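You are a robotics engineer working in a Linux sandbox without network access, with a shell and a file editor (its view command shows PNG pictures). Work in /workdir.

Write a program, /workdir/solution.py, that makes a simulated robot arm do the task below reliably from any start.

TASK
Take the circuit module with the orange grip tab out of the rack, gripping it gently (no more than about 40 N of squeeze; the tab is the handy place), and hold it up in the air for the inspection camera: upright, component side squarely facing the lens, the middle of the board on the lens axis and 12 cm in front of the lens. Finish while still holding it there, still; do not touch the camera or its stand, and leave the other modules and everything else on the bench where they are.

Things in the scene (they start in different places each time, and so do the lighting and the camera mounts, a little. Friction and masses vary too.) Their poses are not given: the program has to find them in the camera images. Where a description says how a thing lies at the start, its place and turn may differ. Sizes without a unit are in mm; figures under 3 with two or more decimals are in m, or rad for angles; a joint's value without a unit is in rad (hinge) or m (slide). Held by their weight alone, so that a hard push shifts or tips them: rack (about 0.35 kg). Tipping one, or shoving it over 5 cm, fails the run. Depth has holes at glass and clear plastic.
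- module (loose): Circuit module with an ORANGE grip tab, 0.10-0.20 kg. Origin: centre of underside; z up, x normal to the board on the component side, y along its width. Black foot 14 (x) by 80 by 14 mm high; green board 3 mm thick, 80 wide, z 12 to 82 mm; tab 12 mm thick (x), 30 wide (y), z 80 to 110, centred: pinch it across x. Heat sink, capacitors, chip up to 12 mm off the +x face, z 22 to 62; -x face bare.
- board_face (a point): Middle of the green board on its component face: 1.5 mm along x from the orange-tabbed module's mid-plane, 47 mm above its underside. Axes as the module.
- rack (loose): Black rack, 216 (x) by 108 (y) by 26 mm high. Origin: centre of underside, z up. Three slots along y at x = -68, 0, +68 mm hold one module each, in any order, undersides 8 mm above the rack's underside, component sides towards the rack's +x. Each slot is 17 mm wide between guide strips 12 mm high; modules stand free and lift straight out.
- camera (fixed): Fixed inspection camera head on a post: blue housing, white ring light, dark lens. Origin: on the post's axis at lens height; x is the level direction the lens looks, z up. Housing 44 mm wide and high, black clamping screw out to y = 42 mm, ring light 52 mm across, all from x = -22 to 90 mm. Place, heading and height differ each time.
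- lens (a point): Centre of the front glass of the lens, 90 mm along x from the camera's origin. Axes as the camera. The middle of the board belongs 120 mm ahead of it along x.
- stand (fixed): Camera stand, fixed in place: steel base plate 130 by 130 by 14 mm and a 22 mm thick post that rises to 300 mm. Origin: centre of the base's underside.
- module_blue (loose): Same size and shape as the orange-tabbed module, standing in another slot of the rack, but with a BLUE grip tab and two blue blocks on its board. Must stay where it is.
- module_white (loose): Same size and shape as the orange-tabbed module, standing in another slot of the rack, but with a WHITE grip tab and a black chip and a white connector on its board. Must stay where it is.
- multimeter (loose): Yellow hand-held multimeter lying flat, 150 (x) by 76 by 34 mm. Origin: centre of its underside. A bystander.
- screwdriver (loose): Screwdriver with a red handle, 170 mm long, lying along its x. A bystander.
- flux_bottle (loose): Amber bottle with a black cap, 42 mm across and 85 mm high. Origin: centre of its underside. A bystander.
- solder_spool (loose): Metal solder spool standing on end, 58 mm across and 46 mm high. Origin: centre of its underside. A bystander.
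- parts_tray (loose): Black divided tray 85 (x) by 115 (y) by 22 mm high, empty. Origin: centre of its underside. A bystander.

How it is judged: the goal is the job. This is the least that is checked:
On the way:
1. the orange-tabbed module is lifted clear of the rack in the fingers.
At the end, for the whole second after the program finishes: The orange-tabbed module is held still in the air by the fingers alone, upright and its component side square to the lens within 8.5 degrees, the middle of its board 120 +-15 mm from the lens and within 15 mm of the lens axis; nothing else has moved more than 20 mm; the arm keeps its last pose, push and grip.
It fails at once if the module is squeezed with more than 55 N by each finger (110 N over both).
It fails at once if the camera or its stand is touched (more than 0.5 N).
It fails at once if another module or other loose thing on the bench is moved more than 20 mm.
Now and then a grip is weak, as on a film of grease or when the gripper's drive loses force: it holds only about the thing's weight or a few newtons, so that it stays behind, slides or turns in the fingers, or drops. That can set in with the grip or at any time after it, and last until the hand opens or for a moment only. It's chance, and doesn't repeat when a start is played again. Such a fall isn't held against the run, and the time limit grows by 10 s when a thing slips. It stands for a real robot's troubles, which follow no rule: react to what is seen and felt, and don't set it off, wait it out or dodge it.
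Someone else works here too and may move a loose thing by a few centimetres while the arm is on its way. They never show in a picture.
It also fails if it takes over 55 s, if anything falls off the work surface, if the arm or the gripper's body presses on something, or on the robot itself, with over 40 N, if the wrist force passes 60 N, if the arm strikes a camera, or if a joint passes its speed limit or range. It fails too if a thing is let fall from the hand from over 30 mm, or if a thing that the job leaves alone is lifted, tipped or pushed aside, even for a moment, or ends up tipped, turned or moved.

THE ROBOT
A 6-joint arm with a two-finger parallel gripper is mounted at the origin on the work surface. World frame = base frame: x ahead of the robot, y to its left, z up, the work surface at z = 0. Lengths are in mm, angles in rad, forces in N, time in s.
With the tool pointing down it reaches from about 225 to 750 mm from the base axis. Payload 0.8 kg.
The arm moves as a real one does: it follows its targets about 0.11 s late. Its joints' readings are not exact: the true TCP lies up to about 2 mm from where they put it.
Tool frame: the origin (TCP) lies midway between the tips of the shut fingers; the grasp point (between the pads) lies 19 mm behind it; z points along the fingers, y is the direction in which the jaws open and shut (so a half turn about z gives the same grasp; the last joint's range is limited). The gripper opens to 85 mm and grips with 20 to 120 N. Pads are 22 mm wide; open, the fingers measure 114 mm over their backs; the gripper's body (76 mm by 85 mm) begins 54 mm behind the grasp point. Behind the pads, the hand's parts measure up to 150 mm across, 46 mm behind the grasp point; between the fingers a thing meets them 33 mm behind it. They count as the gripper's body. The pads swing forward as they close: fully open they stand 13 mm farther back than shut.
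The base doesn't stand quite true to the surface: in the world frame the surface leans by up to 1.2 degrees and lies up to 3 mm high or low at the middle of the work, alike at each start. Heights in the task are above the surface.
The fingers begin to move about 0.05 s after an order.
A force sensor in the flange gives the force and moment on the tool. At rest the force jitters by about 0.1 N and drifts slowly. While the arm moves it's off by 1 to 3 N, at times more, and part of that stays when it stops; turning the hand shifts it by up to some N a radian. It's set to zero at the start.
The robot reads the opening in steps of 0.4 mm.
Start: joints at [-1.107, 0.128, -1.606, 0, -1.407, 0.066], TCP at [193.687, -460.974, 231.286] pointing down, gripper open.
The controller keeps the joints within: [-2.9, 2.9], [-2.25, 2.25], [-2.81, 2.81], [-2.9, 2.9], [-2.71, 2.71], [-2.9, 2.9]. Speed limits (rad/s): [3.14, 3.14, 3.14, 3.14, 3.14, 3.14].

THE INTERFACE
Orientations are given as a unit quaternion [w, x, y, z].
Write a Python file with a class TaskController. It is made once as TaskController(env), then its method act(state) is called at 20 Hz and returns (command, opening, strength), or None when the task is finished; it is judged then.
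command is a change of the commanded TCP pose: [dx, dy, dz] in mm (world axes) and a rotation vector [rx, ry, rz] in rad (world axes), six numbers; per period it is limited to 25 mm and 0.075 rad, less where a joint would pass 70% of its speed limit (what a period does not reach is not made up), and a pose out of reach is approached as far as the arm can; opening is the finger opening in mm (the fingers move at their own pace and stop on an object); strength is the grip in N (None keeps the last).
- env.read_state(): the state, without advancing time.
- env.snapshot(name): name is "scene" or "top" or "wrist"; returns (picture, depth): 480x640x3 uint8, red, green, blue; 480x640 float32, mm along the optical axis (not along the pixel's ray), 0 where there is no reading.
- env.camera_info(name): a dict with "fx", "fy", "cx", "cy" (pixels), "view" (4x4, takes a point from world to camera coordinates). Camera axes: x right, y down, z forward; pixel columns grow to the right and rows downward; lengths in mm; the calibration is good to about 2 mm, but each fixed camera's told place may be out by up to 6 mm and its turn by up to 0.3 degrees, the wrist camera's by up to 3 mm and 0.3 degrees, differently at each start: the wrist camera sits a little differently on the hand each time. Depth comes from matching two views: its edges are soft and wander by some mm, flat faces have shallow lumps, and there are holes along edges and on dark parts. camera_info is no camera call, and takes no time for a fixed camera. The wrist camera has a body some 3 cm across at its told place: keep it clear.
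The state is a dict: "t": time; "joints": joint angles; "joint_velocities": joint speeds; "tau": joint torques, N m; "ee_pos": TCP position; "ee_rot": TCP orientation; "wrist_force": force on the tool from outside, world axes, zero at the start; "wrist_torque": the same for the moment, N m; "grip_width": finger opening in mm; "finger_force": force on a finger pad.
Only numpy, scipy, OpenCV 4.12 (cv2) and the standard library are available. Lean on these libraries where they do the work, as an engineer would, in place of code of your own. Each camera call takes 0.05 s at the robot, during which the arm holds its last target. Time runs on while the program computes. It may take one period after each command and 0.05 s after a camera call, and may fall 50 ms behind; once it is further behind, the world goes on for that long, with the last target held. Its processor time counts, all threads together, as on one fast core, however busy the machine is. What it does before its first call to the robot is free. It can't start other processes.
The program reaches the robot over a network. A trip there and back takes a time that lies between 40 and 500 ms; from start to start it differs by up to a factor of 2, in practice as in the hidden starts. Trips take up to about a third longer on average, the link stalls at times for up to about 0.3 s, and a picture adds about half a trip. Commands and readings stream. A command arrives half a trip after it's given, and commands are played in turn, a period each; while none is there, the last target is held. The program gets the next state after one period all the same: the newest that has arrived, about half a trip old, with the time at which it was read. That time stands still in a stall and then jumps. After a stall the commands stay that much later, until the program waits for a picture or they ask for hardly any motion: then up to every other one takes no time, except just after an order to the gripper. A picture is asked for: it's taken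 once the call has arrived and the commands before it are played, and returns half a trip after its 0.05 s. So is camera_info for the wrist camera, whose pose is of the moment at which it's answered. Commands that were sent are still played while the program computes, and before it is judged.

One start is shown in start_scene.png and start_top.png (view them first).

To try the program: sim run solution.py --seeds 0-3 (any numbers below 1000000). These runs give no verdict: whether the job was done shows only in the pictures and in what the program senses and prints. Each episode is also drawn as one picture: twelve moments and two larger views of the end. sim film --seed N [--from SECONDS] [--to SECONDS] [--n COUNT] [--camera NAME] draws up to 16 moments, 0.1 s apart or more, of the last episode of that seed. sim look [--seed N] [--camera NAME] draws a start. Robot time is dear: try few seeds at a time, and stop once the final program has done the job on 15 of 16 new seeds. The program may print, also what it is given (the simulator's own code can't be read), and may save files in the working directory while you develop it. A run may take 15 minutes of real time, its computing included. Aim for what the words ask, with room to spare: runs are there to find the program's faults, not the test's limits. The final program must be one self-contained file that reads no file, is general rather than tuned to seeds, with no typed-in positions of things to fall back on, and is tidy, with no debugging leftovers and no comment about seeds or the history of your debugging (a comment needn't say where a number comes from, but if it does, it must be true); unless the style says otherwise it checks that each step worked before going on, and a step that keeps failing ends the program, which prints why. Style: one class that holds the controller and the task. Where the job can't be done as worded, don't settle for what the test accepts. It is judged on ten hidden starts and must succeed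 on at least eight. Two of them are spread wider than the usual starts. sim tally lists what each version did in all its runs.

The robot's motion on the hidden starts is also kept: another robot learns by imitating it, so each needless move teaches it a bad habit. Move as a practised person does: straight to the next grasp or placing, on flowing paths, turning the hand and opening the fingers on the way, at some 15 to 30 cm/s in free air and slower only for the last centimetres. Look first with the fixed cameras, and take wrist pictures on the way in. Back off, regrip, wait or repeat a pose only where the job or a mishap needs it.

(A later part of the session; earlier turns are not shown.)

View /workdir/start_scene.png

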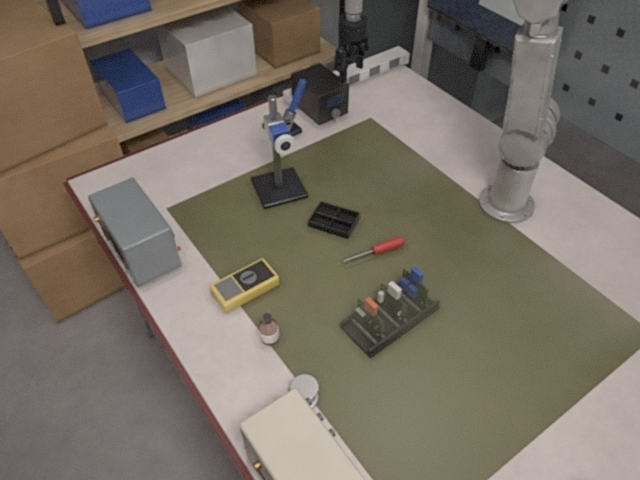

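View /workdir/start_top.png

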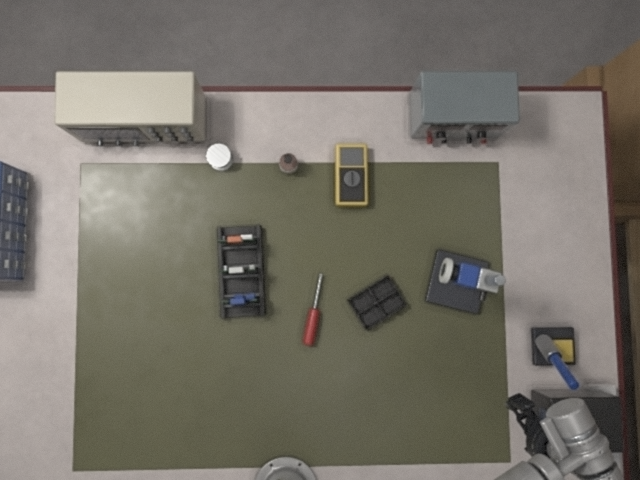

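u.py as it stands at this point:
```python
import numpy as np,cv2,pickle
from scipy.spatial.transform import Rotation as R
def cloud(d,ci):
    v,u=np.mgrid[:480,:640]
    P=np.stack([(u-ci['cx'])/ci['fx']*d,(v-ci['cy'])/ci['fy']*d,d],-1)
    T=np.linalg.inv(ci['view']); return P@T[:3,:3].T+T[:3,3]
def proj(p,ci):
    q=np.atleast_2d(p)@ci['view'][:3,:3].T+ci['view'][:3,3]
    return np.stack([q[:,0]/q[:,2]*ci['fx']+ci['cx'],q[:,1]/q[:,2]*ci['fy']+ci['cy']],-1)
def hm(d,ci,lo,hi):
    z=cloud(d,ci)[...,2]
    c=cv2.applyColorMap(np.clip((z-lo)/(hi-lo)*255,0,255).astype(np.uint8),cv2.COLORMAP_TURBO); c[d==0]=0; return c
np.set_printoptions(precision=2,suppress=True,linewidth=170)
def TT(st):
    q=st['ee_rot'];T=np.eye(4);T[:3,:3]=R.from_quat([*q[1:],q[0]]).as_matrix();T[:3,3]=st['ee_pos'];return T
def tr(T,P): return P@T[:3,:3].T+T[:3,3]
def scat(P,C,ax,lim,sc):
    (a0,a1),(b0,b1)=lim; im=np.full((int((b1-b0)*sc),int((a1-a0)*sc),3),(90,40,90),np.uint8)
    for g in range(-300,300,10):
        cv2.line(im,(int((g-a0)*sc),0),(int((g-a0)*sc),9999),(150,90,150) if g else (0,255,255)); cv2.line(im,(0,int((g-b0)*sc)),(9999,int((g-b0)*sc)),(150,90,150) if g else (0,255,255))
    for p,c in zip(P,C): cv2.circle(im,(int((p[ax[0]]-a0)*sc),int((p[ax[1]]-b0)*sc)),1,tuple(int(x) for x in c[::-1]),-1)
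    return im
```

```bash
cd /workdir; cp solution.py v1.py; cat > solution.py <<'E'
"""Take the orange-tabbed module out of the rack and show it to the inspection camera.

A fixed camera finds the module and the inspection camera. The wrist camera refines the
grasp on the way down, and measures module and lens in one picture on the way in to the lens.
A module that stays behind is gripped again; one that falls over is first stood up.

Lengths are in mm, angles in rad, and poses are 4x4 matrices in the robot's base frame.
"""
from itertools import product
from types import SimpleNamespace

import cv2
import numpy as np
from scipy.optimize import least_squares
from scipy.spatial import ConvexHull, cKDTree
from scipy.spatial.transform import Rotation


class TaskController:
    """The task is one generator, `_task`, that yields a motion command per period."""

    # The module's parts, as boxes (low corner, high corner) in its own frame.
    TAB = np.array([[-6, -15, 80], [6, 15, 110.0]])
    BOARD = np.array([[-1.5, -40, 12], [1.5, 40, 82.0]])
    FOOT = np.array([[-7, -40, 0], [7, 40, 14.0]])
    PARTS = np.array([[1.5, -38, 22], [13.5, 38, 62.0]])
    ENVELOPE = np.array([[-14, -40, 0], [14, 40, 110.0]])
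    BOARD_FACE = np.array([1.5, 0, 47])
    SLOT_FLOOR, SLOT_PITCH = 8.0, 68.0

    # The inspection camera, in the frame of its lens.
    HOUSING = np.array([[-67, -22, -22], [-28, 22, 22.0]])
    RING_RADIUS, RING_DEPTH = 26.0, 11.0
    POST_OFFSET, POST_HEIGHT = 90.0, 300.0
    VIEW_DISTANCE = 120.0

    # The arm: each joint's place after the one before, its axis, and the range used here.
    JOINT_PLACES = ((0, 0, 247.17), (0, 0, 0), (0, 10.86, 364.58), (0, 0, 0), (0, -43.7, 458.46), (0, 0, 0))
    JOINT_AXES = np.array([(0, 0, 1), (0, 1, 0), (0, -1, 0), (0, 0, 1), (0, -1, 0), (0, 0, 1)])
    JOINT_RANGE = np.array([(-2.7, -2.0, -2.65, -2.0, -2.55, -2.8), (2.7, 2.0, -0.15, 2.0, -0.4, 2.8)])
    TOOL_LENGTH = 302.71

    # The open hand in the tool frame: fingers, linkage, body, wrist camera, wrist.
    PAD_WIDTH = 22.0
    FINGERS = np.array([[[-11, 14, -50], [11, 41, 0]], [[-11, -41, -50], [11, -14, 0.0]]])
    HAND = np.array([[[-24, -72, -115], [24, 72, -48]], [[-45, -48, -210], [45, 48, -70]],
                     [[0, -25, -175], [100, 40, -118]], [[-75, -75, -370], [75, 75, -220.0]]])

    # Colours as OpenCV HSV ranges.
    ORANGE = ((6, 60, 50), (17, 255, 255))
    BLUE = ((100, 65, 45), (124, 255, 255))
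    GREEN = ((42, 45, 15), (90, 255, 255))

    PERIOD = 0.05
    SPEED, SLOW_SPEED, ACCELERATION, TURN_RATE = 280.0, 60.0, 600.0, 1.35
    GRIP_FORCE = 32.0
    OPENING = 50.0
    GRIP_HEIGHT = 79.0      # fingertips on the module, so that the pads cover the whole tab
    HOVER = 65.0            # the wrist picture is taken this far short of a grasp
    LIFT = 140.0            # takes the foot above the neighbours' tabs
    CONTACT_FORCE = 12.0
    MAX_MISFIT = 1.2        # median misfit of a model to a picture, in pixels and mm
    TRIES = 4

    def __init__(self, env):
        self.env = env
        self.state = None
        self.target = None      # commanded TCP pose
        self.opening = 85.0
        self.infos = {}         # camera name -> camera_info
        self.mount = None       # wrist camera in the tool frame
        self.overview = None    # the fixed camera's view of the start
        self.view = None        # the latest view from the wrist
        self.bench = None       # a frame on the work surface, z along its normal
        self.lens = None        # frame of the inspection camera's lens
        self.racked = None      # the module as the overview shows it
        self.module = None      # the module where it was last seen out of the hand
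        self.held = None        # the module in the tool frame
        self.steps = self._task()

    def act(self, state):
        self.state = state
        try:
            return next(self.steps), self.opening, self.GRIP_FORCE
        except StopIteration:
            return None
        except RuntimeError as reason:
            print(f"Giving up: {reason}.")
            return None

    # ------------------------------------------------------------------ task

    def _task(self):
        self.target = self._tcp()
        self._survey()
        for attempt in range(self.TRIES):
            if attempt:
                yield from self._recover()
            if not (yield from self._pick()):
                continue
            if not self._held_by_faces():
                continue
            if (yield from self._present()):
                return
        raise RuntimeError("the module could not be brought to the lens in a firm grip")

    def _survey(self):
        """Find the surface, the module and the inspection camera with the fixed cameras."""
        self.infos["wrist"] = self.env.camera_info("wrist")
        self.mount = np.linalg.inv(self.infos["wrist"]["view"] @ self._tcp())
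        for name in ("top", "scene", "top"):
            view = self._look(name)
            self.bench = self._find_bench(view)
            if self.module is None:
                self.overview = view
                self.module = self.racked = self._find_racked_module(view)
            if self.lens is None:
                self.lens = self._find_lens(view)
            if self.module is not None and self.lens is not None:
                return
        raise RuntimeError(f"the {'orange tab' if self.module is None else 'inspection camera'} is not in sight")

    def _pick(self):
        """Grip the tab, with a look from the wrist on the way in. True if it is held firmly."""
        grasp = self._choose_grasp()
        hover = self._moved(grasp, z=-self.HOVER)
        self.opening = self.OPENING
        yield from self._move(hover, self._way_to(hover))
        for _ in range(self.TRIES):
            yield from self._look_from_wrist()
            self._centre_on_fingers()
            seen = self._find_module()
            if seen is None:
                print("The module is not where it was.")
                return False
            shift = self._tab_centre(seen) - self._tab_centre(self.module)
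            if self.module is self.racked and np.linalg.norm(shift) < 18:
                # So small a difference is the fixed camera's error, which the lens shares.
                self.lens[:3, 3] += shift
            self._say("hover", shift, self._vec(seen))
            self.module = seen
            grasp = self._choose_grasp()
            hover = self._moved(grasp, z=-self.HOVER)
            if self._distance(hover, self.target) < 22 and self._angle(hover, self.target) < 0.3:
                break
            yield from self._move(hover, self._way_to(hover) if self._angle(hover, self.target) > 0.6 else ())
        else:
            raise RuntimeError("the module keeps moving")

        in_line = self._moved(grasp, z=-0.7 * self.HOVER)[:3, 3]
        if (yield from self._move(grasp, [in_line], turn=(0, 0.45), slow_end=20, stop=self._contact_guard())):
            self.held = np.linalg.inv(grasp) @ self.module
            if (yield from self._close()):
                return True
        print("The grip failed.")
        self.opening = self.OPENING
        yield from self._wait(0.3)
        yield from self._move(hover)
        return False

    def _close(self):
        """Shut the fingers. True once they press on the tab with most of the force ordered."""
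        self.opening = 0.0
        deadline = self.state["t"] + 3.0
        while self.state["t"] < deadline:
            yield np.zeros(6)
            if self._holding() and self.state["finger_force"] > 0.6 * self.GRIP_FORCE:
                return True
            if self.state["grip_width"] < self.OPENING - 5:
                deadline = min(deadline, self.state["t"] + 0.7)
        return False

    def _present(self):
        """Carry the module to the lens. True once it is seen to be in place and at rest."""
        goal = self._show_pose(self.held)
        short = self._pose(self.lens[:3, :3] @ (15, 0, 6)) @ goal
        via = [self.target[:3, 3] + (0, 0, self.LIFT)]
        if self._apply(np.linalg.inv(self.lens), via[0])[0] < self.VIEW_DISTANCE:
            via.append(via[0] + self.lens[:3, 0] * self.VIEW_DISTANCE)
        if not (yield from self._move(short, via, turn=(0.2, 0.95), slow_start=12, stop=self._lost)):
            print("The module slipped from the fingers.")
            return False

        slips = 0
        for look in range(self.TRIES + 2):
            yield from self._look_from_wrist()
            held = self._find_held_module()
            if held is None:
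                print("The module is not seen between the fingers.")
                return False
            slid = self._tab_centre(held) - self._tab_centre(self.held)
            slipping = look > 0 and (np.linalg.norm(slid) > 1.0 or self._angle(held, self.held) > 0.04)
            slips += slipping
            self.held = held
            if slips > 1 or self._apply(held, self.TAB[1] * (0, 0, 1))[2] > -6:
                print("The module is sliding out of the fingers.")
                return False
            lens = self._refine_lens()
            if lens is None:
                raise RuntimeError("the wrist camera does not find the ring light")
            self._say("slid", slid, "lens", self._vec(np.linalg.inv(self.lens) @ lens))
            self.lens = lens
            goal = self._show_pose(held)
            face = self._apply(held, self.BOARD_FACE)
            miss = np.linalg.norm(self._apply(goal, face) - self._apply(self._tcp(), face))
            turn = self._angle(goal, self._tcp())
            self._say("miss", miss, np.degrees(turn))
            if miss > 4 or turn > 0.045:
                yield from self._move(goal, slow_end=15)
            elif look > 0 and not slipping:
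                print(f"Shown to the lens, within {miss:.1f} mm and {np.degrees(turn):.1f} degrees as measured.")
                return True
        raise RuntimeError("the module does not settle in front of the lens")

    def _recover(self):
        """Get the module at rest on the bench or in the rack, with its place known."""
        if self._lost() or not (yield from self._set_down()):
            yield from self._search()

    def _search(self):
        """Find the module after a slip: from the wrist, helped by the fixed cameras."""
        self.opening = self.OPENING
        yield from self._wait(0.4)
        above_start = self._pose((0, 0, self.LIFT + 60)) @ self._top_grasp(self.racked)
        for _ in range(self.TRIES):
            yield from self._look_from_wrist()
            seen = self._find_module()
            if seen is not None:
                self.module = seen
                return
            lookout = above_start
            for name in ("scene", "top"):
                view = self._look(name)
                tabs = self._tab_blobs(view)
                if tabs:
                    lookout = self._lookout(np.nanmedian(view.points[tabs[0]], axis=0))
                    break
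            yield from self._move(lookout, self._way_to(lookout))
        raise RuntimeError("the module is nowhere in sight")

    def _set_down(self):
        """Stand the held module on a free spot of the bench and let go. True if it got there."""
        lift = self.target[:3, 3] + (0, 0, max(0, self.LIFT + 20 - self.target[2, 3]))
        spot = self._choose_spot(lift)
        above = self._pose((0, 0, 25)) @ spot @ np.linalg.inv(self.held)
        if not (yield from self._move(above, self._way_down(lift, above), turn=(0.15, 0.8),
                                      slow_start=15, stop=self._lost)):
            return False
        yield from self._look_from_wrist()
        held = self._find_held_module()
        if held is None:
            yield from self._move(self._pose((0, 0, 60)) @ self.target)
            return False
        self.held = held
        spot = self._moved(spot, z=1.0 - self._height(spot[:3, 3]))
        down = spot @ np.linalg.inv(held)
        yield from self._move(down, [down[:3, 3] + (0, 0, 12)], turn=(0, 0.6), slow_end=25,
                              stop=self._contact_guard())
        yield from self._wait(0.15)
        self.opening = self.OPENING
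        yield from self._wait(0.35)
        self.module = spot
        back = self._moved(self.target, z=-45)
        yield from self._move(self._pose((0, 0, 160 - min(160, back[2, 3]))) @ back, [back[:3, 3]], slow_start=10)
        return True

    def _held_by_faces(self):
        """Whether the jaws are on the tab's broad faces, not on its narrow sides."""
        return abs(self.held[1, 0]) > 0.7

    def _holding(self):
        thickness, width, _ = self.TAB[1] - self.TAB[0]
        return abs(self.state["grip_width"] - (thickness if self._held_by_faces() else width)) < 3.5

    def _lost(self):
        return self.opening > 0 or not self._holding()

    def _contact_guard(self):
        """A test for a push on the tool that was not there when the guard was made."""
        before = self.state["wrist_force"].copy()
        return lambda: np.linalg.norm(self.state["wrist_force"] - before) > self.CONTACT_FORCE

    def _say(self, *a):
        np.set_printoptions(precision=2, suppress=True)
        print(round(self.state["t"], 2), *a)

    def _vec(self, T):
        return np.r_[T[:3, 3], np.degrees(Rotation.from_matrix(T[:3, :3]).as_rotvec())]

    # -------------------------------------------------------------- planning

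    def _show_pose(self, held):
        """TCP pose that puts a module held as `held` in front of the lens."""
        face = self.lens @ self._pose((self.VIEW_DISTANCE, 0, 0), (0, 0, np.pi))
        return face @ self._pose(-self.BOARD_FACE) @ np.linalg.inv(held)

    def _top_grasp(self, module):
        """Of the two grasps on the tab's faces, the one that leaves the last joint most room."""
        options = []
        for side in (1, -1):
            local = self._pose((0, 0, self.GRIP_HEIGHT), np.pi * np.array([1, side, 0]) / np.sqrt(2))
            joints = [self._joints(module @ local), self._joints(self._show_pose(np.linalg.inv(local)))]
            if all(q is not None for q in joints):
                options.append((max(abs(q[5]) for q in joints), module @ local))
        return min(options, key=lambda option: option[0])[1] if options else None

    def _choose_grasp(self):
        """From above if the module stands; else the best grasp that has room where it lies."""
        if self._tilt(self.module) < 0.15:
            grasps = [self._top_grasp(self.module)]
        else:
            edge = np.linspace((0, -40, self.BOARD[1, 2] + 1), (0, 40, self.BOARD[1, 2] + 1), 160)
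            clutter = np.vstack([self._clutter(self.module), self._apply(self.module, edge)])
            grasps = (grasp for grasp in [self._top_grasp(self.module), *self._side_grasps()]
                      if grasp is not None and grasp[2, 2] < -0.45
                      and all(self._has_room(self._moved(grasp, z=-back), clutter) for back in (0, 25, 50, 100))
                      and all(self._joints(self._moved(grasp, z=-back)) is not None for back in (0, 100)))
        grasp = next(iter(grasps), None)
        if grasp is None:
            raise RuntimeError("the hand cannot get at the tab")
        return grasp

    def _side_grasps(self):
        """Slanted grasps on the tab's narrow sides, best first, a pad's corner just above the bench."""
        centre = self._apply(self.module, (0, 0, 97.0))
        corner = centre - self.bench[:3, 2] * min(8.0, self._height(centre) - 3.0)
        grasps = []
        for slant, side, flip in product(np.radians([45, 60, 30, 75]), (1, -1), (0, np.pi)):
            grasp = self.module @ self._pose(turn=(0, np.pi + side * slant, 0)) @ self._pose(turn=(0, 0, flip))
            grasp[:3, 3] = corner + grasp[:3, 0] * np.sign(grasp[2, 0]) * self.PAD_WIDTH / 2
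            # With the wrist camera on the upper side it is safer and sees the whole board.
            grasps.append((abs(slant - 0.85) + 0.3 * (grasp[2, 0] < 0), grasp))
        return [grasp for _, grasp in sorted(grasps, key=lambda option: option[0])]

    def _choose_spot(self, lift):
        """Upright pose for the held module on free bench, reached with little travel and turning."""
        module = self.target @ self.held
        clutter = self._clutter(module)
        to_bench = np.linalg.inv(self.bench)
        offsets = np.array(list(product(np.arange(-300, 301, 30), repeat=2)))
        places = self._apply(to_bench, module[:3, 3])[:2] + offsets[np.argsort(np.hypot(*offsets.T))]
        gaps = cKDTree(self._apply(to_bench, clutter)[:, :2]).query(places)[0]
        now = self._joints(self.target)
        for place in places[gaps > 65][:40]:
            spots = [self.bench @ self._pose((*place, 0), (0, 0, yaw)) for yaw in np.arange(12) * np.pi / 6]
            if not 300 < np.hypot(*spots[0][:2, 3]) < 650:
                continue
            if self._apply(np.linalg.inv(self.lens), spots[0][:3, 3])[0] < self.VIEW_DISTANCE:
                continue
            for spot in sorted(spots, key=lambda spot: self._angle(spot, module)):
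                down = spot @ np.linalg.inv(self.held)
                if not all(self._has_room(self._moved(down, z=-back), clutter) for back in (0, 45)):
                    continue
                joints, again = self._joints(down), self._top_grasp(spot)
                if joints is None or joints[4] > -0.6 or again is None or not self._has_room(again, clutter):
                    continue
                way = self._path(down, self._way_down(lift, down), (0.15, 0.8), 20)[3:]
                if all(self._has_room(pose, clutter) and self._joints(pose, now) is not None for pose in way[::2]):
                    return spot
        raise RuntimeError("there is no free spot to stand the module on")

    def _way_down(self, lift, goal):
        return [lift, np.r_[goal[:2, 3], max(lift[2], goal[2, 3] + 60) if lift[2] < 200 else 210]]

    def _lookout(self, place):
        """Pose from which the wrist camera sees `place`, the hand well in front of the lens."""
        ahead = self._apply(np.linalg.inv(self.lens), place)[0]
        place = place + self.lens[:3, 0] * max(0, self.VIEW_DISTANCE - ahead)
        heading = np.arctan2(place[1], place[0])
        return self._moved(self._pose((*place[:2], 200), (0, 0, heading)) @ self._pose(turn=(np.pi, 0, 0)), x=-40)

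    def _way_to(self, goal):
        """Way points that come in along the fingers, over the rack and clear of the camera stand."""
        start, entry = self.target[:3, 3], self._moved(goal, z=-45)[:3, 3]
        via = [entry] if entry[2] > 160 else [np.r_[entry[:2], 180], entry]
        line = np.linspace(start, via[0], 60)
        head = self._apply(self.lens, np.linspace((0, 0, 0), (-self.POST_OFFSET, 0, 0), 4))
        gap = np.linalg.norm(line[:, None, :2] - head[None, :, :2], axis=2).min(axis=1)
        near = line[gap < min(140, gap[0], gap[-1]) - 5]
        if len(near):
            height = self.bench[2, 3] + self.POST_HEIGHT + 45
            via = [np.r_[place[:2], height] for place in near[[0, -1]]] + via
        return via

    def _clutter(self, module):
        """Points of whatever stands on the bench, but for the hand and the module at `module`."""
        def raised(view, step, least):
            smooth = cv2.morphologyEx(view.depth, cv2.MORPH_GRADIENT, np.ones((3, 3), np.uint8)) < 2 * least + 5
            points = view.points[::step, ::step][smooth[::step, ::step]]
            height = self._height(points)
            return points[(height > least) & (height < self.POST_HEIGHT + 10) & (np.hypot(*points.T[:2]) < 1000)]

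        def apart(points, frame, boxes, margin):
            local = self._apply(np.linalg.inv(frame), points)
            return points[np.all([self._to_box(local, box) > margin for box in boxes], axis=0)]

        near = apart(raised(self.view, 3, 4), self.view.tcp, [*self.FINGERS, *self.HAND], 12)
        near = apart(near, module, [self.ENVELOPE], 5)
        far = apart(raised(self.overview, 2, 9), self.racked, [self.ENVELOPE], 10)
        far = far[np.linalg.norm(far - self._tab_centre(module), axis=1) > 90]
        stand = np.mgrid[-self.POST_OFFSET - 45:25:12, -48:60:12, -200:130:12].reshape(3, -1).T
        return np.vstack([near, far, self._apply(self.lens, stand[(stand[:, 0] < -50) | (np.abs(stand[:, 2]) < 50)])])

    def _has_room(self, tcp, clutter):
        """Whether the hand at `tcp` stays clear of the bench and of `clutter`."""
        if min(self._height(self._apply(tcp, self._corners(box))).min() for box in self.HAND) < 8:
            return False
        if min(self._height(self._apply(tcp, self._corners(box))).min() for box in self.FINGERS) < -2:
            return False
        local = self._apply(np.linalg.inv(tcp), clutter)
        local = local[(local[:, 2] < 0) & (np.abs(local[:, 1]) < 80)]
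        return sum(np.all((local > low) & (local < high), axis=1).sum()
                   for low, high in [*self.FINGERS, *self.HAND]) < 5

    # ---------------------------------------------------------------- motion

    def _move(self, goal, via=(), turn=(0.0, 0.9), slow_start=0.0, slow_end=0.0, stop=None):
        """Move smoothly to `goal`. Brakes and returns False if `stop()` comes true on the way."""
        path = self._path(goal, via, turn, 120)
        places, turns = path[:, :3, 3], Rotation.from_matrix(path[:, :3, :3])

        # The fastest timing within the limits, with turning counted as travel.
        step = np.maximum(np.linalg.norm(np.diff(places, axis=0), axis=1),
                          (turns[1:] * turns[:-1].inv()).magnitude() * self.SPEED / self.TURN_RATE) + 1e-6
        along = np.r_[0, np.cumsum(step)]
        limit = np.where((along < slow_start) | (along > along[-1] - slow_end), self.SLOW_SPEED, self.SPEED)
        limit[[0, -1]] = 0
        speed = np.sqrt(np.min(limit ** 2 + 2 * self.ACCELERATION * np.abs(along[:, None] - along), axis=1))
        times = np.r_[0, np.cumsum(2 * step / (speed[1:] + speed[:-1]))]
        marks = np.interp(np.arange(0, times[-1] + 3 * self.PERIOD, self.PERIOD), times, np.arange(len(path)))
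        marks = np.convolve(np.r_[0, marks], np.ones(3) / 3, "valid")

        for i, mark in enumerate(marks):
            if stop is not None and stop():
                if i > 1:
                    for mark in marks[i - 1] + (marks[i - 1] - marks[i - 2]) * np.cumsum([0.75, 0.5, 0.25]):
                        yield self._command(path, mark)
                return False
            yield self._command(path, mark)
        return True

    def _command(self, path, mark):
        """Advance the target to the fractional index `mark` of `path`."""
        mark = min(mark, len(path) - 1)
        i = min(int(mark), len(path) - 2)
        pose = path[i] @ self._pose(*((mark - i) * self._change(path[i], path[i + 1])))
        shift, turn = self._change(self.target, pose) @ self.target[:3, :3].T
        self.target = pose
        return np.r_[shift, turn]

    def _wait(self, seconds):
        for _ in range(round(seconds / self.PERIOD)):
            yield np.zeros(6)

    def _path(self, goal, via, turn, count):
        """Poses from the target to `goal`; the hand turns during the share `turn` of the way.

        The orientation follows a straight line in joint space, so no joint winds past its range.
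        """
        first, last = self._joints(self.target, self.state["joints"]), self._joints(goal)
        if first is None or last is None:
            raise RuntimeError("a pose is out of the arm's reach")
        share = np.clip((np.linspace(0, 1, count) - turn[0]) / (turn[1] - turn[0]), 0, 1)
        share = (share + share ** 2 * (3 - 2 * share)) / 2
        path = np.array([self._forward(first + s * (last - first)) for s in share])
        path[:, :3, 3] = self._rounded([self.target[:3, 3], *via, goal[:3, 3]], count)
        return path

    @staticmethod
    def _rounded(corners, count, radius=100.0):
        """Evenly spaced points along a polyline whose corners are cut by parabolas."""
        corners = np.array(corners, float)
        legs = np.linalg.norm(np.diff(corners, axis=0), axis=1) + 1e-9
        room = 0.5 * legs
        room[[0, -1]] = 0.7 * legs[[0, -1]]
        cut = np.minimum(radius, room) / legs
        u = np.linspace(0, 1, 25)[:, None]
        points = [corners[:1]]
        for i, here in enumerate(corners[1:-1], 1):
            enter, leave = here + (corners[i - 1] - here) * cut[i - 1], here + (corners[i + 1] - here) * cut[i]
            points.append((1 - u) ** 2 * enter + 2 * u * (1 - u) * here + u ** 2 * leave)
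        points = np.vstack(points + [corners[-1:]])
        along = np.r_[0, np.cumsum(np.linalg.norm(np.diff(points, axis=0), axis=1) + 1e-9)]
        return np.column_stack([np.interp(np.linspace(0, along[-1], count), along, axis) for axis in points.T])

    def _forward(self, joints):
        pose = np.eye(4)
        for place, axis, angle in zip(self.JOINT_PLACES, self.JOINT_AXES, joints):
            pose = pose @ self._pose(place, axis * angle)
        return pose @ self._pose((0, 0, self.TOOL_LENGTH), (0, 0, np.pi))

    def _joints(self, tcp, seed=None):
        """Joint angles for `tcp` with the elbow up and the wrist bent down, or None."""
        def misfit(joints):
            difference = self._forward(joints) - tcp
            return np.r_[difference[:3, 3] / 300, difference[:3, :3].ravel()]

        if seed is None:
            bearing = np.arctan2(tcp[1, 3], tcp[0, 3])
            seed = (bearing, 0.3, -1.5, 0, -1.35, bearing - np.arctan2(tcp[1, 0], tcp[0, 0]))
        result = least_squares(misfit, seed, method="lm", max_nfev=120)
        joints = (result.x + np.pi) % (2 * np.pi) - np.pi
        low, high = self.JOINT_RANGE
        return joints if result.cost < 1e-10 and np.all((joints > low) & (joints < high)) else None

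    # -------------------------------------------------------------- pictures

    def _look(self, name):
        picture, depth = self.env.snapshot(name)
        self.state = self.env.read_state()
        if name not in self.infos:
            self.infos[name] = self.env.camera_info(name)
        info = self.infos[name]
        pose = self._tcp() @ self.mount if name == "wrist" else np.linalg.inv(info["view"])
        return self._make_view(picture, depth, info, pose)

    def _make_view(self, picture, depth, info, pose):
        """A picture with each pixel's colour, ray and point (NaN where there is no depth)."""
        matrix = np.array([[info["fx"], 0, info["cx"]], [0, info["fy"], info["cy"]], [0, 0, 1]])
        rows, columns = np.indices(depth.shape, np.float32)
        rays = cv2.transform(cv2.merge([columns, rows, np.ones_like(rows)]), pose[:3, :3] @ np.linalg.inv(matrix))
        points = rays * np.where(depth > 0, depth, np.nan)[..., None] + pose[:3, 3].astype(np.float32)
        hsv = cv2.cvtColor(cv2.GaussianBlur(picture, (3, 3), 0.6), cv2.COLOR_RGB2HSV)
        return SimpleNamespace(hsv=hsv, depth=depth, rays=rays, points=points,
                               pose=pose, matrix=matrix, tcp=self._tcp())

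    def _look_from_wrist(self):
        """Take a wrist picture once the arm has caught up, and level the bench frame by it."""
        yield from self._wait(0.1)
        self.view = self._look("wrist")
        if np.abs(self.state["joint_velocities"]).max() < 0.02 and self._distance(self._tcp(), self.target) > 4:
            self.target = self._tcp()
        height = self._height(self.view.points[::6, ::6])
        flat = height[np.abs(height) < 12]
        if len(flat) > 500:
            self.bench = self._moved(self.bench, z=np.median(flat))

    def _centre_on_fingers(self):
        """Correct the wrist camera's sideways place: the open pads lie evenly about the TCP."""
        view = self.view
        x, y, z = np.moveaxis(self._in_frame(view, view.tcp), -1, 0)
        pads = (np.abs(x + 2) < 7) & (np.abs(z + 24) < 14) & (np.abs(np.abs(y) - self.state["grip_width"] / 2) < 6)
        left, right = y[pads & (y < 0)], y[pads & (y > 0)]
        if min(len(left), len(right)) > 40:
            offset = (np.median(left) + np.median(right)) / 2
            self.mount[1, 3] -= offset
            view.pose = view.tcp @ self.mount
            view.points -= (offset * view.tcp[:3, 1]).astype(np.float32)

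    # ------------------------------------------- bench and inspection camera

    def _find_bench(self, view):
        points = view.points[::5, ::5][self._within_reach(view, 750)[::5, ::5]].astype(float)
        inliers = points = points[np.abs(points[:, 2]) < 30]
        for band in (10, 5, 4):
            middle, normal = inliers.mean(axis=0), self._axes(inliers)[:, 0]
            inliers = points[np.abs((points - middle) @ normal) < band]
        return self._pose(middle, np.cross([0, 0, 1], normal * np.sign(normal[2])))

    def _find_lens(self, view):
        """Lens frame from a fixed camera: fitted to the blue housing and the white ring."""
        local = self._in_frame(view, self.bench)
        height = local[..., 2]
        raised = (height > 125) & (height < self.POST_HEIGHT + 10) & self._within_reach(view, 900)
        for housing in self._blobs(self._colour(view, self.BLUE), raised, 60)[:4]:
            top = np.median(local[housing & raised], axis=0)
            distance = np.linalg.norm(local[..., :2] - top[:2], axis=-1)
            head = (distance < 85) & (np.abs(height - top[2]) < 8)
            post = (distance < 70) & (height > top[2] + 15) & raised
            if (housing & head).sum() < 40:
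                continue
            axis = self._axes(local[head][:, :2])[:, 1]
            behind = local[post if post.sum() > 10 else head][:, :2].mean(axis=0)
            axis *= np.sign(axis @ (top[:2] - behind))
            guess = self._moved(self.bench @ self._pose(top, (0, 0, np.arctan2(axis[1], axis[0]))),
                                x=-self.HOUSING[:, 0].mean(), z=-self.HOUSING[1, 2])
            ring = self._ring_mask(view, guess, 14)
            if ring is None:
                continue
            roof = np.median(view.points[housing & head], axis=0)[None]
            lens, misfit = self._fit(view, guess, (10, 10, 5, 0, 0, 0.2),
                                     [(self._corners(self.HOUSING), housing), (self._ring_rims(), ring)],
                                     [(lambda points: 10 * self._to_box(points, self.HOUSING), roof)])
            self._say("lensfit", misfit)
            if misfit < self.MAX_MISFIT:
                return lens
        return None

    def _refine_lens(self):
        """Lens frame from the wrist camera: fitted to the ring light's face and outline."""
        def to_ring(points):
            return np.maximum(np.abs(points[:, 0] + self.RING_DEPTH / 2) - self.RING_DEPTH / 2,
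                              np.hypot(points[:, 1], points[:, 2]) - self.RING_RADIUS)

        guess = self.lens
        for margin in (30, 12):
            ring = self._ring_mask(self.view, guess, margin)
            points = [] if ring is None else self._inner_points(self.view, ring, 500)
            if len(points) < 100:
                return None
            # Seen from above, the ring's points gather over its middle.
            guess = self._moved(guess, *np.median(self._apply(np.linalg.inv(guess), points), axis=0) - (-1, 0, 10))
        lens, misfit = self._fit(self.view, guess, (20, 20, 20, 0, 0, 0.05),
                                 [(self._ring_rims(), ring)], [(to_ring, points)])
        self._say("ringfit", misfit)
        return lens if misfit < self.MAX_MISFIT else None

    def _ring_mask(self, view, lens, margin):
        """The white ring light within `margin` of where `lens` puts it, or None."""
        x, y, z = np.moveaxis(self._in_frame(view, lens), -1, 0)
        near = (np.abs(x + self.RING_DEPTH / 2) < margin) & (np.hypot(y, z) < self.RING_RADIUS + margin)
        pale = view.hsv[..., 1] < 60
        if (near & pale).sum() < 30:
            return None
        brightness = view.hsv[..., 2]
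        white = pale & (brightness > 0.6 * np.percentile(brightness[near & pale], 70))
        return next(iter(self._blobs(white & self._grown(near), near, 20)), None)

    def _ring_rims(self):
        angles = np.linspace(0, 2 * np.pi, 32, endpoint=False)
        return np.array([(x, self.RING_RADIUS * np.cos(a), self.RING_RADIUS * np.sin(a))
                         for x, a in product((0, -self.RING_DEPTH), angles)])

    # ------------------------------------------------------------ the module

    def _find_racked_module(self, view):
        """Pose of the orange-tabbed module in the rack, from a fixed camera."""
        local = self._in_frame(view, self.bench)
        tops = np.abs(local[..., 2] - (self.SLOT_FLOOR + self.TAB[1, 2] - 3)) < 11
        tabs = self._blobs(self._colour(view, self.ORANGE), tops & self._within_reach(view, 850), 8)
        if not tabs:
            return None
        place = self._on_level(view, tabs[0], self.SLOT_FLOOR + self.TAB[:, 2].mean()).mean(axis=0)[:2]
        span = 2 * self.SLOT_PITCH + 20
        axis = self._axes(local[tops & (np.linalg.norm(local[..., :2] - place, axis=-1) < span)][:, :2])[:, 1]
        module = self.bench @ self._pose((*place, self.SLOT_FLOOR), (0, 0, np.arctan(axis[1] / axis[0])))

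        # All boards face the same way, and the blue module's blocks show from afar which way.
        x, y, _ = np.moveaxis(self._in_frame(view, module), -1, 0)
        blue = self._colour(view, self.BLUE) & (np.abs(x) < span) & (np.abs(y) < 45)
        if np.any(blue & tops):
            other = self._moved(module, x=np.round(np.median(x[blue & tops]) / self.SLOT_PITCH) * self.SLOT_PITCH)
            blue[blue] = self._outside(view, other, self._corners(self.TAB), np.argwhere(blue)[:, ::-1]) > 2
            blocks = self._on_level(view, blue, self.SLOT_FLOOR + self.PARTS[1, 2])
            if np.sign(self._apply(np.linalg.inv(other) @ self.bench, blocks)[:, 0]).sum() < 0:
                module = module @ self._pose(turn=(0, 0, np.pi))
        return module

    def _find_module(self):
        """Pose of the module out of the hand, from the wrist camera, or None."""
        for tab in self._tab_blobs(self.view)[:3]:
            module = self._fit_standing(tab)
            if module is None:
                module = self._fit_fallen(tab)
            if module is not None:
                return self._facing_its_parts(module)
        return None

    def _tab_blobs(self, view):
        """Orange patches of a tab's size at a height where the module can rest, most orange first."""
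        height = self._height(view.points)
        low = (height > 3) & (height < 160) & self._within_reach(view, 900)
        orange = cv2.morphologyEx(self._colour(view, self.ORANGE).astype(np.uint8), cv2.MORPH_OPEN,
                                  np.ones((3, 3), np.uint8)) > 0
        tabs = [blob for blob in self._blobs(orange, low, 15)[:8]
                if 200 < blob.sum() * (np.median(view.depth[blob & low]) / view.matrix[0, 0]) ** 2 < 1900]
        return sorted(tabs, key=lambda blob: -np.median(view.hsv[blob][:, 1:].astype(int).prod(axis=1)))

    def _fit_standing(self, tab):
        points = self._apply(np.linalg.inv(self.bench), self._inner_points(self.view, tab, 2000))
        if len(points) < 30 or np.percentile(points[:, 2], 80) < self.TAB[1, 2] - 6:
            return None
        top = points[points[:, 2] > np.percentile(points[:, 2], 80) - 2.5]
        across = self._axes(top[:, :2])[:, 0]
        guess = self.bench @ self._pose(top.mean(axis=0) - (0, 0, self.TAB[1, 2]),
                                        (0, 0, np.arctan2(across[1], across[0])))
        return self._fit_module(tab, guess, (10, 10, 10, 0, 0, 0.2))

    def _fit_fallen(self, tab):
        """Fit the tab from several starts, then turn it so that the board lies where the green is."""
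        points = self._inner_points(self.view, tab, 80)
        if len(points) < 30:
            return None
        freedom = (20, 20, 20, 1, 1, 1)
        centre = self._pose(np.median(points, axis=0) + 6 * np.median(self.view.rays[tab], axis=0))
        starts = [(0, np.pi / 2, 0), (np.pi / 4, np.pi / 2, 0)]
        starts += [(yaw, lean, 0) for yaw in (0, 1.6, 3.1, 4.7) for lean in (0.7,)] + [(0.8, 0, 0), (2.4, 0, 0)]
        square = self.TAB - self.TAB.mean(axis=0)
        fits = []
        for turn in Rotation.from_euler("ZYX", starts).as_rotvec():
            fits.append(self._fit(self.view, centre @ self._pose(turn=turn), freedom, [(self._corners(square), tab)],
                                  [(lambda points: self._to_box(points, square), points)]))
            if fits[-1][1] < 0.4:
                break
        self._say("tabfits", np.array([fit[1] for fit in fits]))
        box = min(fits, key=lambda fit: fit[1])[0]
        options = [box @ self._pose(turn=(quarter * np.pi / 2, 0, 0)) @ self._pose(-self.TAB.mean(axis=0))
                   for quarter in range(4)]
        counts = [len(self._board_points(option, 9)) for option in options]
        return self._fit_module(tab, options[np.argmax(counts)], freedom) if max(counts) > 50 else None

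    def _facing_its_parts(self, module):
        """`module`, turned half round if need be so that the components are on its +x side."""
        x, y, z = np.moveaxis(self._in_frame(self.view, module), -1, 0)
        beside = x[(np.abs(np.abs(x) - 10) < 4.5) & (np.abs(y) < 38) & (z > 25) & (z < 66)]
        eye = self._apply(np.linalg.inv(module), self.view.pose[:3, 3])[0]
        if abs(eye) > 70:
            # Only one face shows: either the components stand on it, or they are behind it.
            side = eye if np.sum(beside * eye > 0) > 0.05 * len(self._board_points(module, 5)) else -eye
        else:
            side = np.sign(beside).sum()
        self._say("side", eye, (beside > 0).sum(), (beside < 0).sum())
        return module if side >= 0 else module @ self._pose(turn=(0, 0, np.pi))

    def _find_held_module(self):
        """Pose of the module in the tool frame, or None if it is not between the fingers."""
        view = self.view
        local = self._in_frame(view, view.tcp)
        between = np.all(np.abs(local - (0, 0, -5)) < (40, 20, 45), axis=-1)
        tabs = self._blobs(self._colour(view, self.ORANGE) & self._grown(between), between, 200)
        if not tabs or self._lost():
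            return None
        # Between flat pads it can slide, and turn about the line from pad to pad.
        freedom = (3, 20, 20, 0.5, 0, 0) if self._held_by_faces() else (20, 3, 20, 0.03, 0.5, 0.03)
        expected = self._apply(self.held, self._corners(self.TAB))[:, 2].min()
        slid = np.percentile(local[tabs[0] & between][:, 2], 5) - expected
        module = self._fit_module(tabs[0], self._moved(view.tcp, z=slid) @ self.held, freedom)
        return None if module is None else np.linalg.inv(view.tcp) @ module

    def _fit_module(self, tab, guess, freedom):
        """Fit the tab's outline and faces, then the board along with them. None if it fits badly."""
        outlines = [(self._corners(self.TAB), tab)]
        surfaces = [(lambda points: self._to_box(points, self.TAB), self._inner_points(self.view, tab, 200))]
        module, misfit = self._fit(self.view, guess, freedom, outlines, surfaces)
        if misfit > self.MAX_MISFIT:
            self._say("tab misfit", misfit)
            return None
        board = self._board_points(module, 6)
        surfaces.append((lambda points: self._to_box(points, self.BOARD), board[::len(board) // 200 + 1]))
        module, misfit = self._fit(self.view, module, freedom, outlines, surfaces)
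        self._say("modfit", misfit, len(board))
        return module if misfit < self.MAX_MISFIT else None

    def _board_points(self, module, margin):
        points = self.view.points[self._colour(self.view, self.GREEN)]
        return points[self._to_box(self._apply(np.linalg.inv(module), points), self.BOARD) < margin]

    # ---------------------------------------------------------- vision tools

    def _fit(self, view, guess, freedom, outlines, surfaces):
        """Pose near `guess` that best explains a picture, and the median misfit.

        freedom:  expected error of `guess` along and about its own axes, 0 for none.
        outlines: (corners of a convex part, its mask in the picture).
        surfaces: (distance to a part in the body's frame, measured points on that part).
        """
        freedom = np.array(freedom, float)
        free = freedom > 0
        edges = [(corners, self._edge_pixels(mask)) for corners, mask in outlines]

        def pose_of(values):
            change = np.zeros(6)
            change[free] = values * freedom[free]
            return guess @ self._pose(change[:3], change[3:])

        def misfit(values):
            pose = pose_of(values)
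            inverse = np.linalg.inv(pose)
            # The centres of edge pixels lie half a pixel inside the outline.
            return np.concatenate([values]
                                  + [self._outside(view, pose, corners, pixels) + 0.5 for corners, pixels in edges]
                                  + [distance(self._apply(inverse, points)) for distance, points in surfaces])

        values = np.zeros(free.sum())
        for loss in ("soft_l1", "cauchy"):
            result = least_squares(misfit, values, loss=loss, x_scale="jac", ftol=2e-3, max_nfev=20)
            values = result.x
        return pose_of(values), np.median(np.abs(result.fun))

    def _outside(self, view, pose, corners, pixels):
        """Signed distance of pixels from the outline of a convex part at `pose`."""
        seen = self._apply(np.linalg.inv(view.pose) @ pose, corners) @ view.matrix.T
        sides = ConvexHull(seen[:, :2] / seen[:, 2:]).equations
        return (pixels @ sides[:, :2].T + sides[:, 2]).max(axis=1)

    @staticmethod
    def _edge_pixels(mask):
        """Some pixels of a mask's outer edge, leaving out the border of the picture."""
        contours, _ = cv2.findContours(mask.astype(np.uint8), cv2.RETR_EXTERNAL, cv2.CHAIN_APPROX_NONE)
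        pixels = np.vstack(contours)[:, 0]
        pixels = pixels[np.all((pixels > 0) & (pixels < np.array(mask.shape[::-1]) - 1), axis=1)]
        return pixels[::len(pixels) // 150 + 1].astype(float)

    @staticmethod
    def _inner_points(view, mask, count):
        """At most `count` points of a mask, away from its edge, where depth is poor."""
        inner = cv2.erode(mask.astype(np.uint8), np.ones((5, 5), np.uint8)) > 0
        points = view.points[inner & (view.depth > 0)]
        return points[::len(points) // count + 1].astype(float)

    @staticmethod
    def _blobs(mask, support, least):
        """Connected patches of `mask` with at least `least` pixels in `support`, most first."""
        count, labels = cv2.connectedComponents(mask.astype(np.uint8))
        votes = np.bincount(labels[mask & support], minlength=count)
        return [labels == label for label in np.argsort(-votes) if votes[label] >= least]

    @staticmethod
    def _grown(mask):
        return cv2.dilate(mask.astype(np.uint8), np.ones((5, 5), np.uint8)) > 0

    @staticmethod
    def _colour(view, bounds):
        return cv2.inRange(view.hsv, *bounds) > 0

    @staticmethod
    def _within_reach(view, radius):
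        return (view.points[..., 0] > 100) & (np.hypot(view.points[..., 0], view.points[..., 1]) < radius)

    @staticmethod
    def _in_frame(view, frame):
        return cv2.transform(view.points, np.linalg.inv(frame)[:3])

    def _on_level(self, view, mask, height):
        """Where the rays of a mask meet the level `height` above the bench, in the bench frame."""
        eye = self._apply(np.linalg.inv(self.bench), view.pose[:3, 3])
        rays = view.rays[mask] @ self.bench[:3, :3]
        return eye + rays * (height - eye[2]) / rays[:, 2:]

    # -------------------------------------------------------------- geometry

    def _tcp(self):
        return self._pose(self.state["ee_pos"], Rotation.from_quat(self.state["ee_rot"], scalar_first=True).as_rotvec())

    def _height(self, points):
        return (points - self.bench[:3, 3]) @ self.bench[:3, 2]

    def _tilt(self, module):
        return np.arccos(np.clip(module[:3, 2] @ self.bench[:3, 2], -1, 1))

    def _tab_centre(self, module):
        return self._apply(module, self.TAB.mean(axis=0))

    def _moved(self, pose, x=0.0, y=0.0, z=0.0):
        """`pose` shifted along its own axes."""
        return pose @ self._pose((x, y, z))

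    def _angle(self, a, b):
        return np.linalg.norm(self._change(a, b)[1])

    @staticmethod
    def _distance(a, b):
        return np.linalg.norm(a[:3, 3] - b[:3, 3])

    @staticmethod
    def _change(a, b):
        """Shift and rotation vector from pose `a` to pose `b`, in the axes of `a`."""
        change = np.linalg.inv(a) @ b
        return np.array([change[:3, 3], Rotation.from_matrix(change[:3, :3]).as_rotvec()])

    @staticmethod
    def _pose(place=(0, 0, 0), turn=(0, 0, 0)):
        pose = np.eye(4)
        pose[:3, :3], pose[:3, 3] = cv2.Rodrigues(np.array(turn, float))[0], place
        return pose

    @staticmethod
    def _apply(pose, points):
        return np.asarray(points) @ pose[:3, :3].T + pose[:3, 3]

    @staticmethod
    def _axes(points):
        """Principal axes of points as columns, the one of least spread first."""
        return np.linalg.eigh(np.cov(points.T))[1]

    @staticmethod
    def _corners(box):
        return np.array(list(product(*box.T)))

    @staticmethod
    def _to_box(points, box):
        """Signed distance from points to the surface of a box."""
        beyond = np.maximum(box[0] - points, points - box[1])
        return np.linalg.norm(np.maximum(beyond, 0), axis=1) + np.minimum(beyond.max(axis=1), 0)
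E
cat > off2.py <<'E'
from u import *
import time,solution,sys
def load(k):
    P,L,F=pickle.load(open(f'data/r{k}.pkl','rb')); c=solution.TaskController(None); c.state=L[0][0]
    c.overview=v=V(c,P[0]); c.bench=c._find_bench(v); c.module=c.racked=c._find_racked_module(v); c.lens=c._find_lens(v); return c,P,L,F
def V(c,e): return c._make_view(e[0],e[1],e[2],np.linalg.inv(e[2]['view']))
def W(c,e):
    c.state=e[3]; c.view=V(c,e); c.target=c._tcp(); h=c._height(c.view.points[::6,::6]); c.bench=c._moved(c.bench,z=np.median(h[abs(h)<12]))
def draw(im,v,c,pose,corners,col=(0,255,255)):
    s=c._apply(np.linalg.inv(v.pose)@pose,corners)@v.matrix.T; p=s[:,:2]/s[:,2:]
    cv2.polylines(im,[(cv2.convexHull(p.astype(np.float32))*16).astype(np.int32)],True,col,1,cv2.LINE_AA,4)
if __name__=='__main__':
  out=[]
  for k in (87869,41686,82015):
    c,P,L,F=load(k)
    for i in (3,4):
        c.state=P[i][3]; v=V(c,P[i]); print('fixed',[(np.nanmedian(v.points[b],0),b.sum()) for b in c._tab_blobs(v)])
    for i in (1,2,5):
        W(c,P[i]); t=time.process_time(); m=c._find_module(); print('==',k,i,None if m is None else (c._vec(m),np.degrees(c._tilt(m)),m[2,0],c._height(c._tab_centre(m))),time.process_time()-t)
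        im=P[i][0][...,::-1].copy()
        if m is not None:
            for b in (c.TAB,c.BOARD,c.FOOT): draw(im,c.view,c,m,c._corners(b))
            if i>1:
              c.module=m
              try:
                t=time.process_time(); g=c._choose_grasp(); print('   grasp',g[:3,3],g[:3,2],g[2,0],c._joints(g),time.process_time()-t)
                for b in c.FINGERS: draw(im,c.view,c,g,c._corners(b),(255,0,255))
                c.target=g; c.held=np.linalg.inv(g)@m; t=time.process_time(); sp=c._choose_spot(np.r_[g[:2,3],160]); print('   spot',c._vec(sp),c._joints(sp@np.linalg.inv(c.held)),time.process_time()-t)
                draw(im,c.view,c,sp,c._corners(c.FOOT),(0,0,255))
              except RuntimeError as e: print(e)
        out.append(im)
  cv2.imwrite('m.png',np.vstack([np.hstack(out[i:i+3]) for i in (0,3,6)]))
E
export OMP_NUM_THREADS=1 OPENBLAS_NUM_THREADS=1; python3 off2.py
```

View /workdir/m.png

```text
0.0 lensfit 0.9342325609854925
fixed [(array([578.4 , 177.67,  14.28], dtype=float32), np.int64(231))]
fixed [(array([582.78, 177.75,  10.49], dtype=float32), np.int64(286))]
5.04 modfit 0.509975163637705 304
5.04 side -9.773027972935097 30 965
== 87869 1 (array([488.06, 240.39,   4.82,  -0.92,   0.33,  11.62]), np.float64(0.0), np.float64(-0.0072927177456247804), np.float64(102.22380522149575)) 0.025150210999999978
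== 87869 2 None 0.005922042999999988
12.04 tabfits [0.73 0.73 0.73 0.73 0.96 0.73 1.38 1.01]
12.04 modfit 0.6038763926527615 6142
12.04 side -387.41714403329917 0 0
== 87869 5 (array([517.37, 104.02,  13.69, -39.58,  85.06,  39.7 ]), np.float64(90.41939412638209), np.float64(-0.999668844401335), np.float64(12.58160534769777)) 0.14436908199999998
the hand cannot get at the tab
0.0 lensfit 0.36066890118513584
fixed [(array([654.46, -24.1 ,  17.9 ], dtype=float32), np.int64(224))]
fixed [(array([645.5 , -20.1 ,  13.15], dtype=float32), np.int64(253))]
5.05 modfit 0.5329747586892211 175
5.05 side -17.271604726253884 21 1101
== 41686 1 (array([404.66, 220.25,   5.11,  -0.93,   0.23,  11.21]), np.float64(0.0), np.float64(-0.0055187543120323), np.float64(102.60928356952266)) 0.030906831999999995
10.3 tabfits [1.66 1.66 1.18 1.26 1.65 1.65 1.18 1.16]
10.3 tab misfit 1.8315216209731133
10.3 tabfits [7.33 8.45 6.71 7.02 7.11 6.68 7.66 6.89]
== 41686 2 None 0.31265062499999996
13.62 tabfits [0.54 0.54 0.54 0.54 0.54 0.54 1.02 1.  ]
13.62 modfit 0.5752092374968232 6297
13.62 side -389.7894248186997 0 0
== 41686 5 (array([556.52,  -7.53,  13.78,   9.73,  89.62, -10.97]), np.float64(90.0506757368556), np.float64(-0.9999042338337092), np.float64(12.86792001739493)) 0.15224557399999994
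the hand cannot get at the tab
0.0 lensfit 0.44457099067136596
fixed [(array([ 627.63, -178.63,    9.16], dtype=float32), np.int64(228))]
fixed [(array([ 627.06, -173.05,   10.14], dtype=float32), np.int64(157)), (array([421.41, -56.09,   1.89], dtype=float32), np.int64(73)), (array([490.02, -49.63,   1.14], dtype=float32), np.int64(46))]
5.41 modfit 0.4677717819186711 323
5.41 side -10.569698921274949 28 1027
== 82015 1 (array([618.54, 277.51,   1.73,  -0.74,   0.14, -14.29]), np.float64(8.537736462515939e-07), np.float64(-0.0008487195041035961), np.float64(102.2214644068105)) 0.025298472000000016
11.12 tabfits [0.97 1.   0.97 1.   1.   0.97 0.98 0.94]
11.12 tab misfit 1.2502620984437272
== 82015 2 None 0.14675298300000006
14.32 tabfits [0.69 0.72 0.73 0.73 0.73 0.72 1.16 1.13]
14.32 modfit 0.688728649393191 3175
14.32 side -382.6994946418854 0 1327
== 82015 5 (array([ 553.59, -119.21,   11.29,  107.05,  -39.05,  104.36]), np.float64(92.25413248048034), np.float64(0.9990409828766593), np.float64(5.291789168662537)) 0.14365882100000005
the hand cannot get at the tab
```

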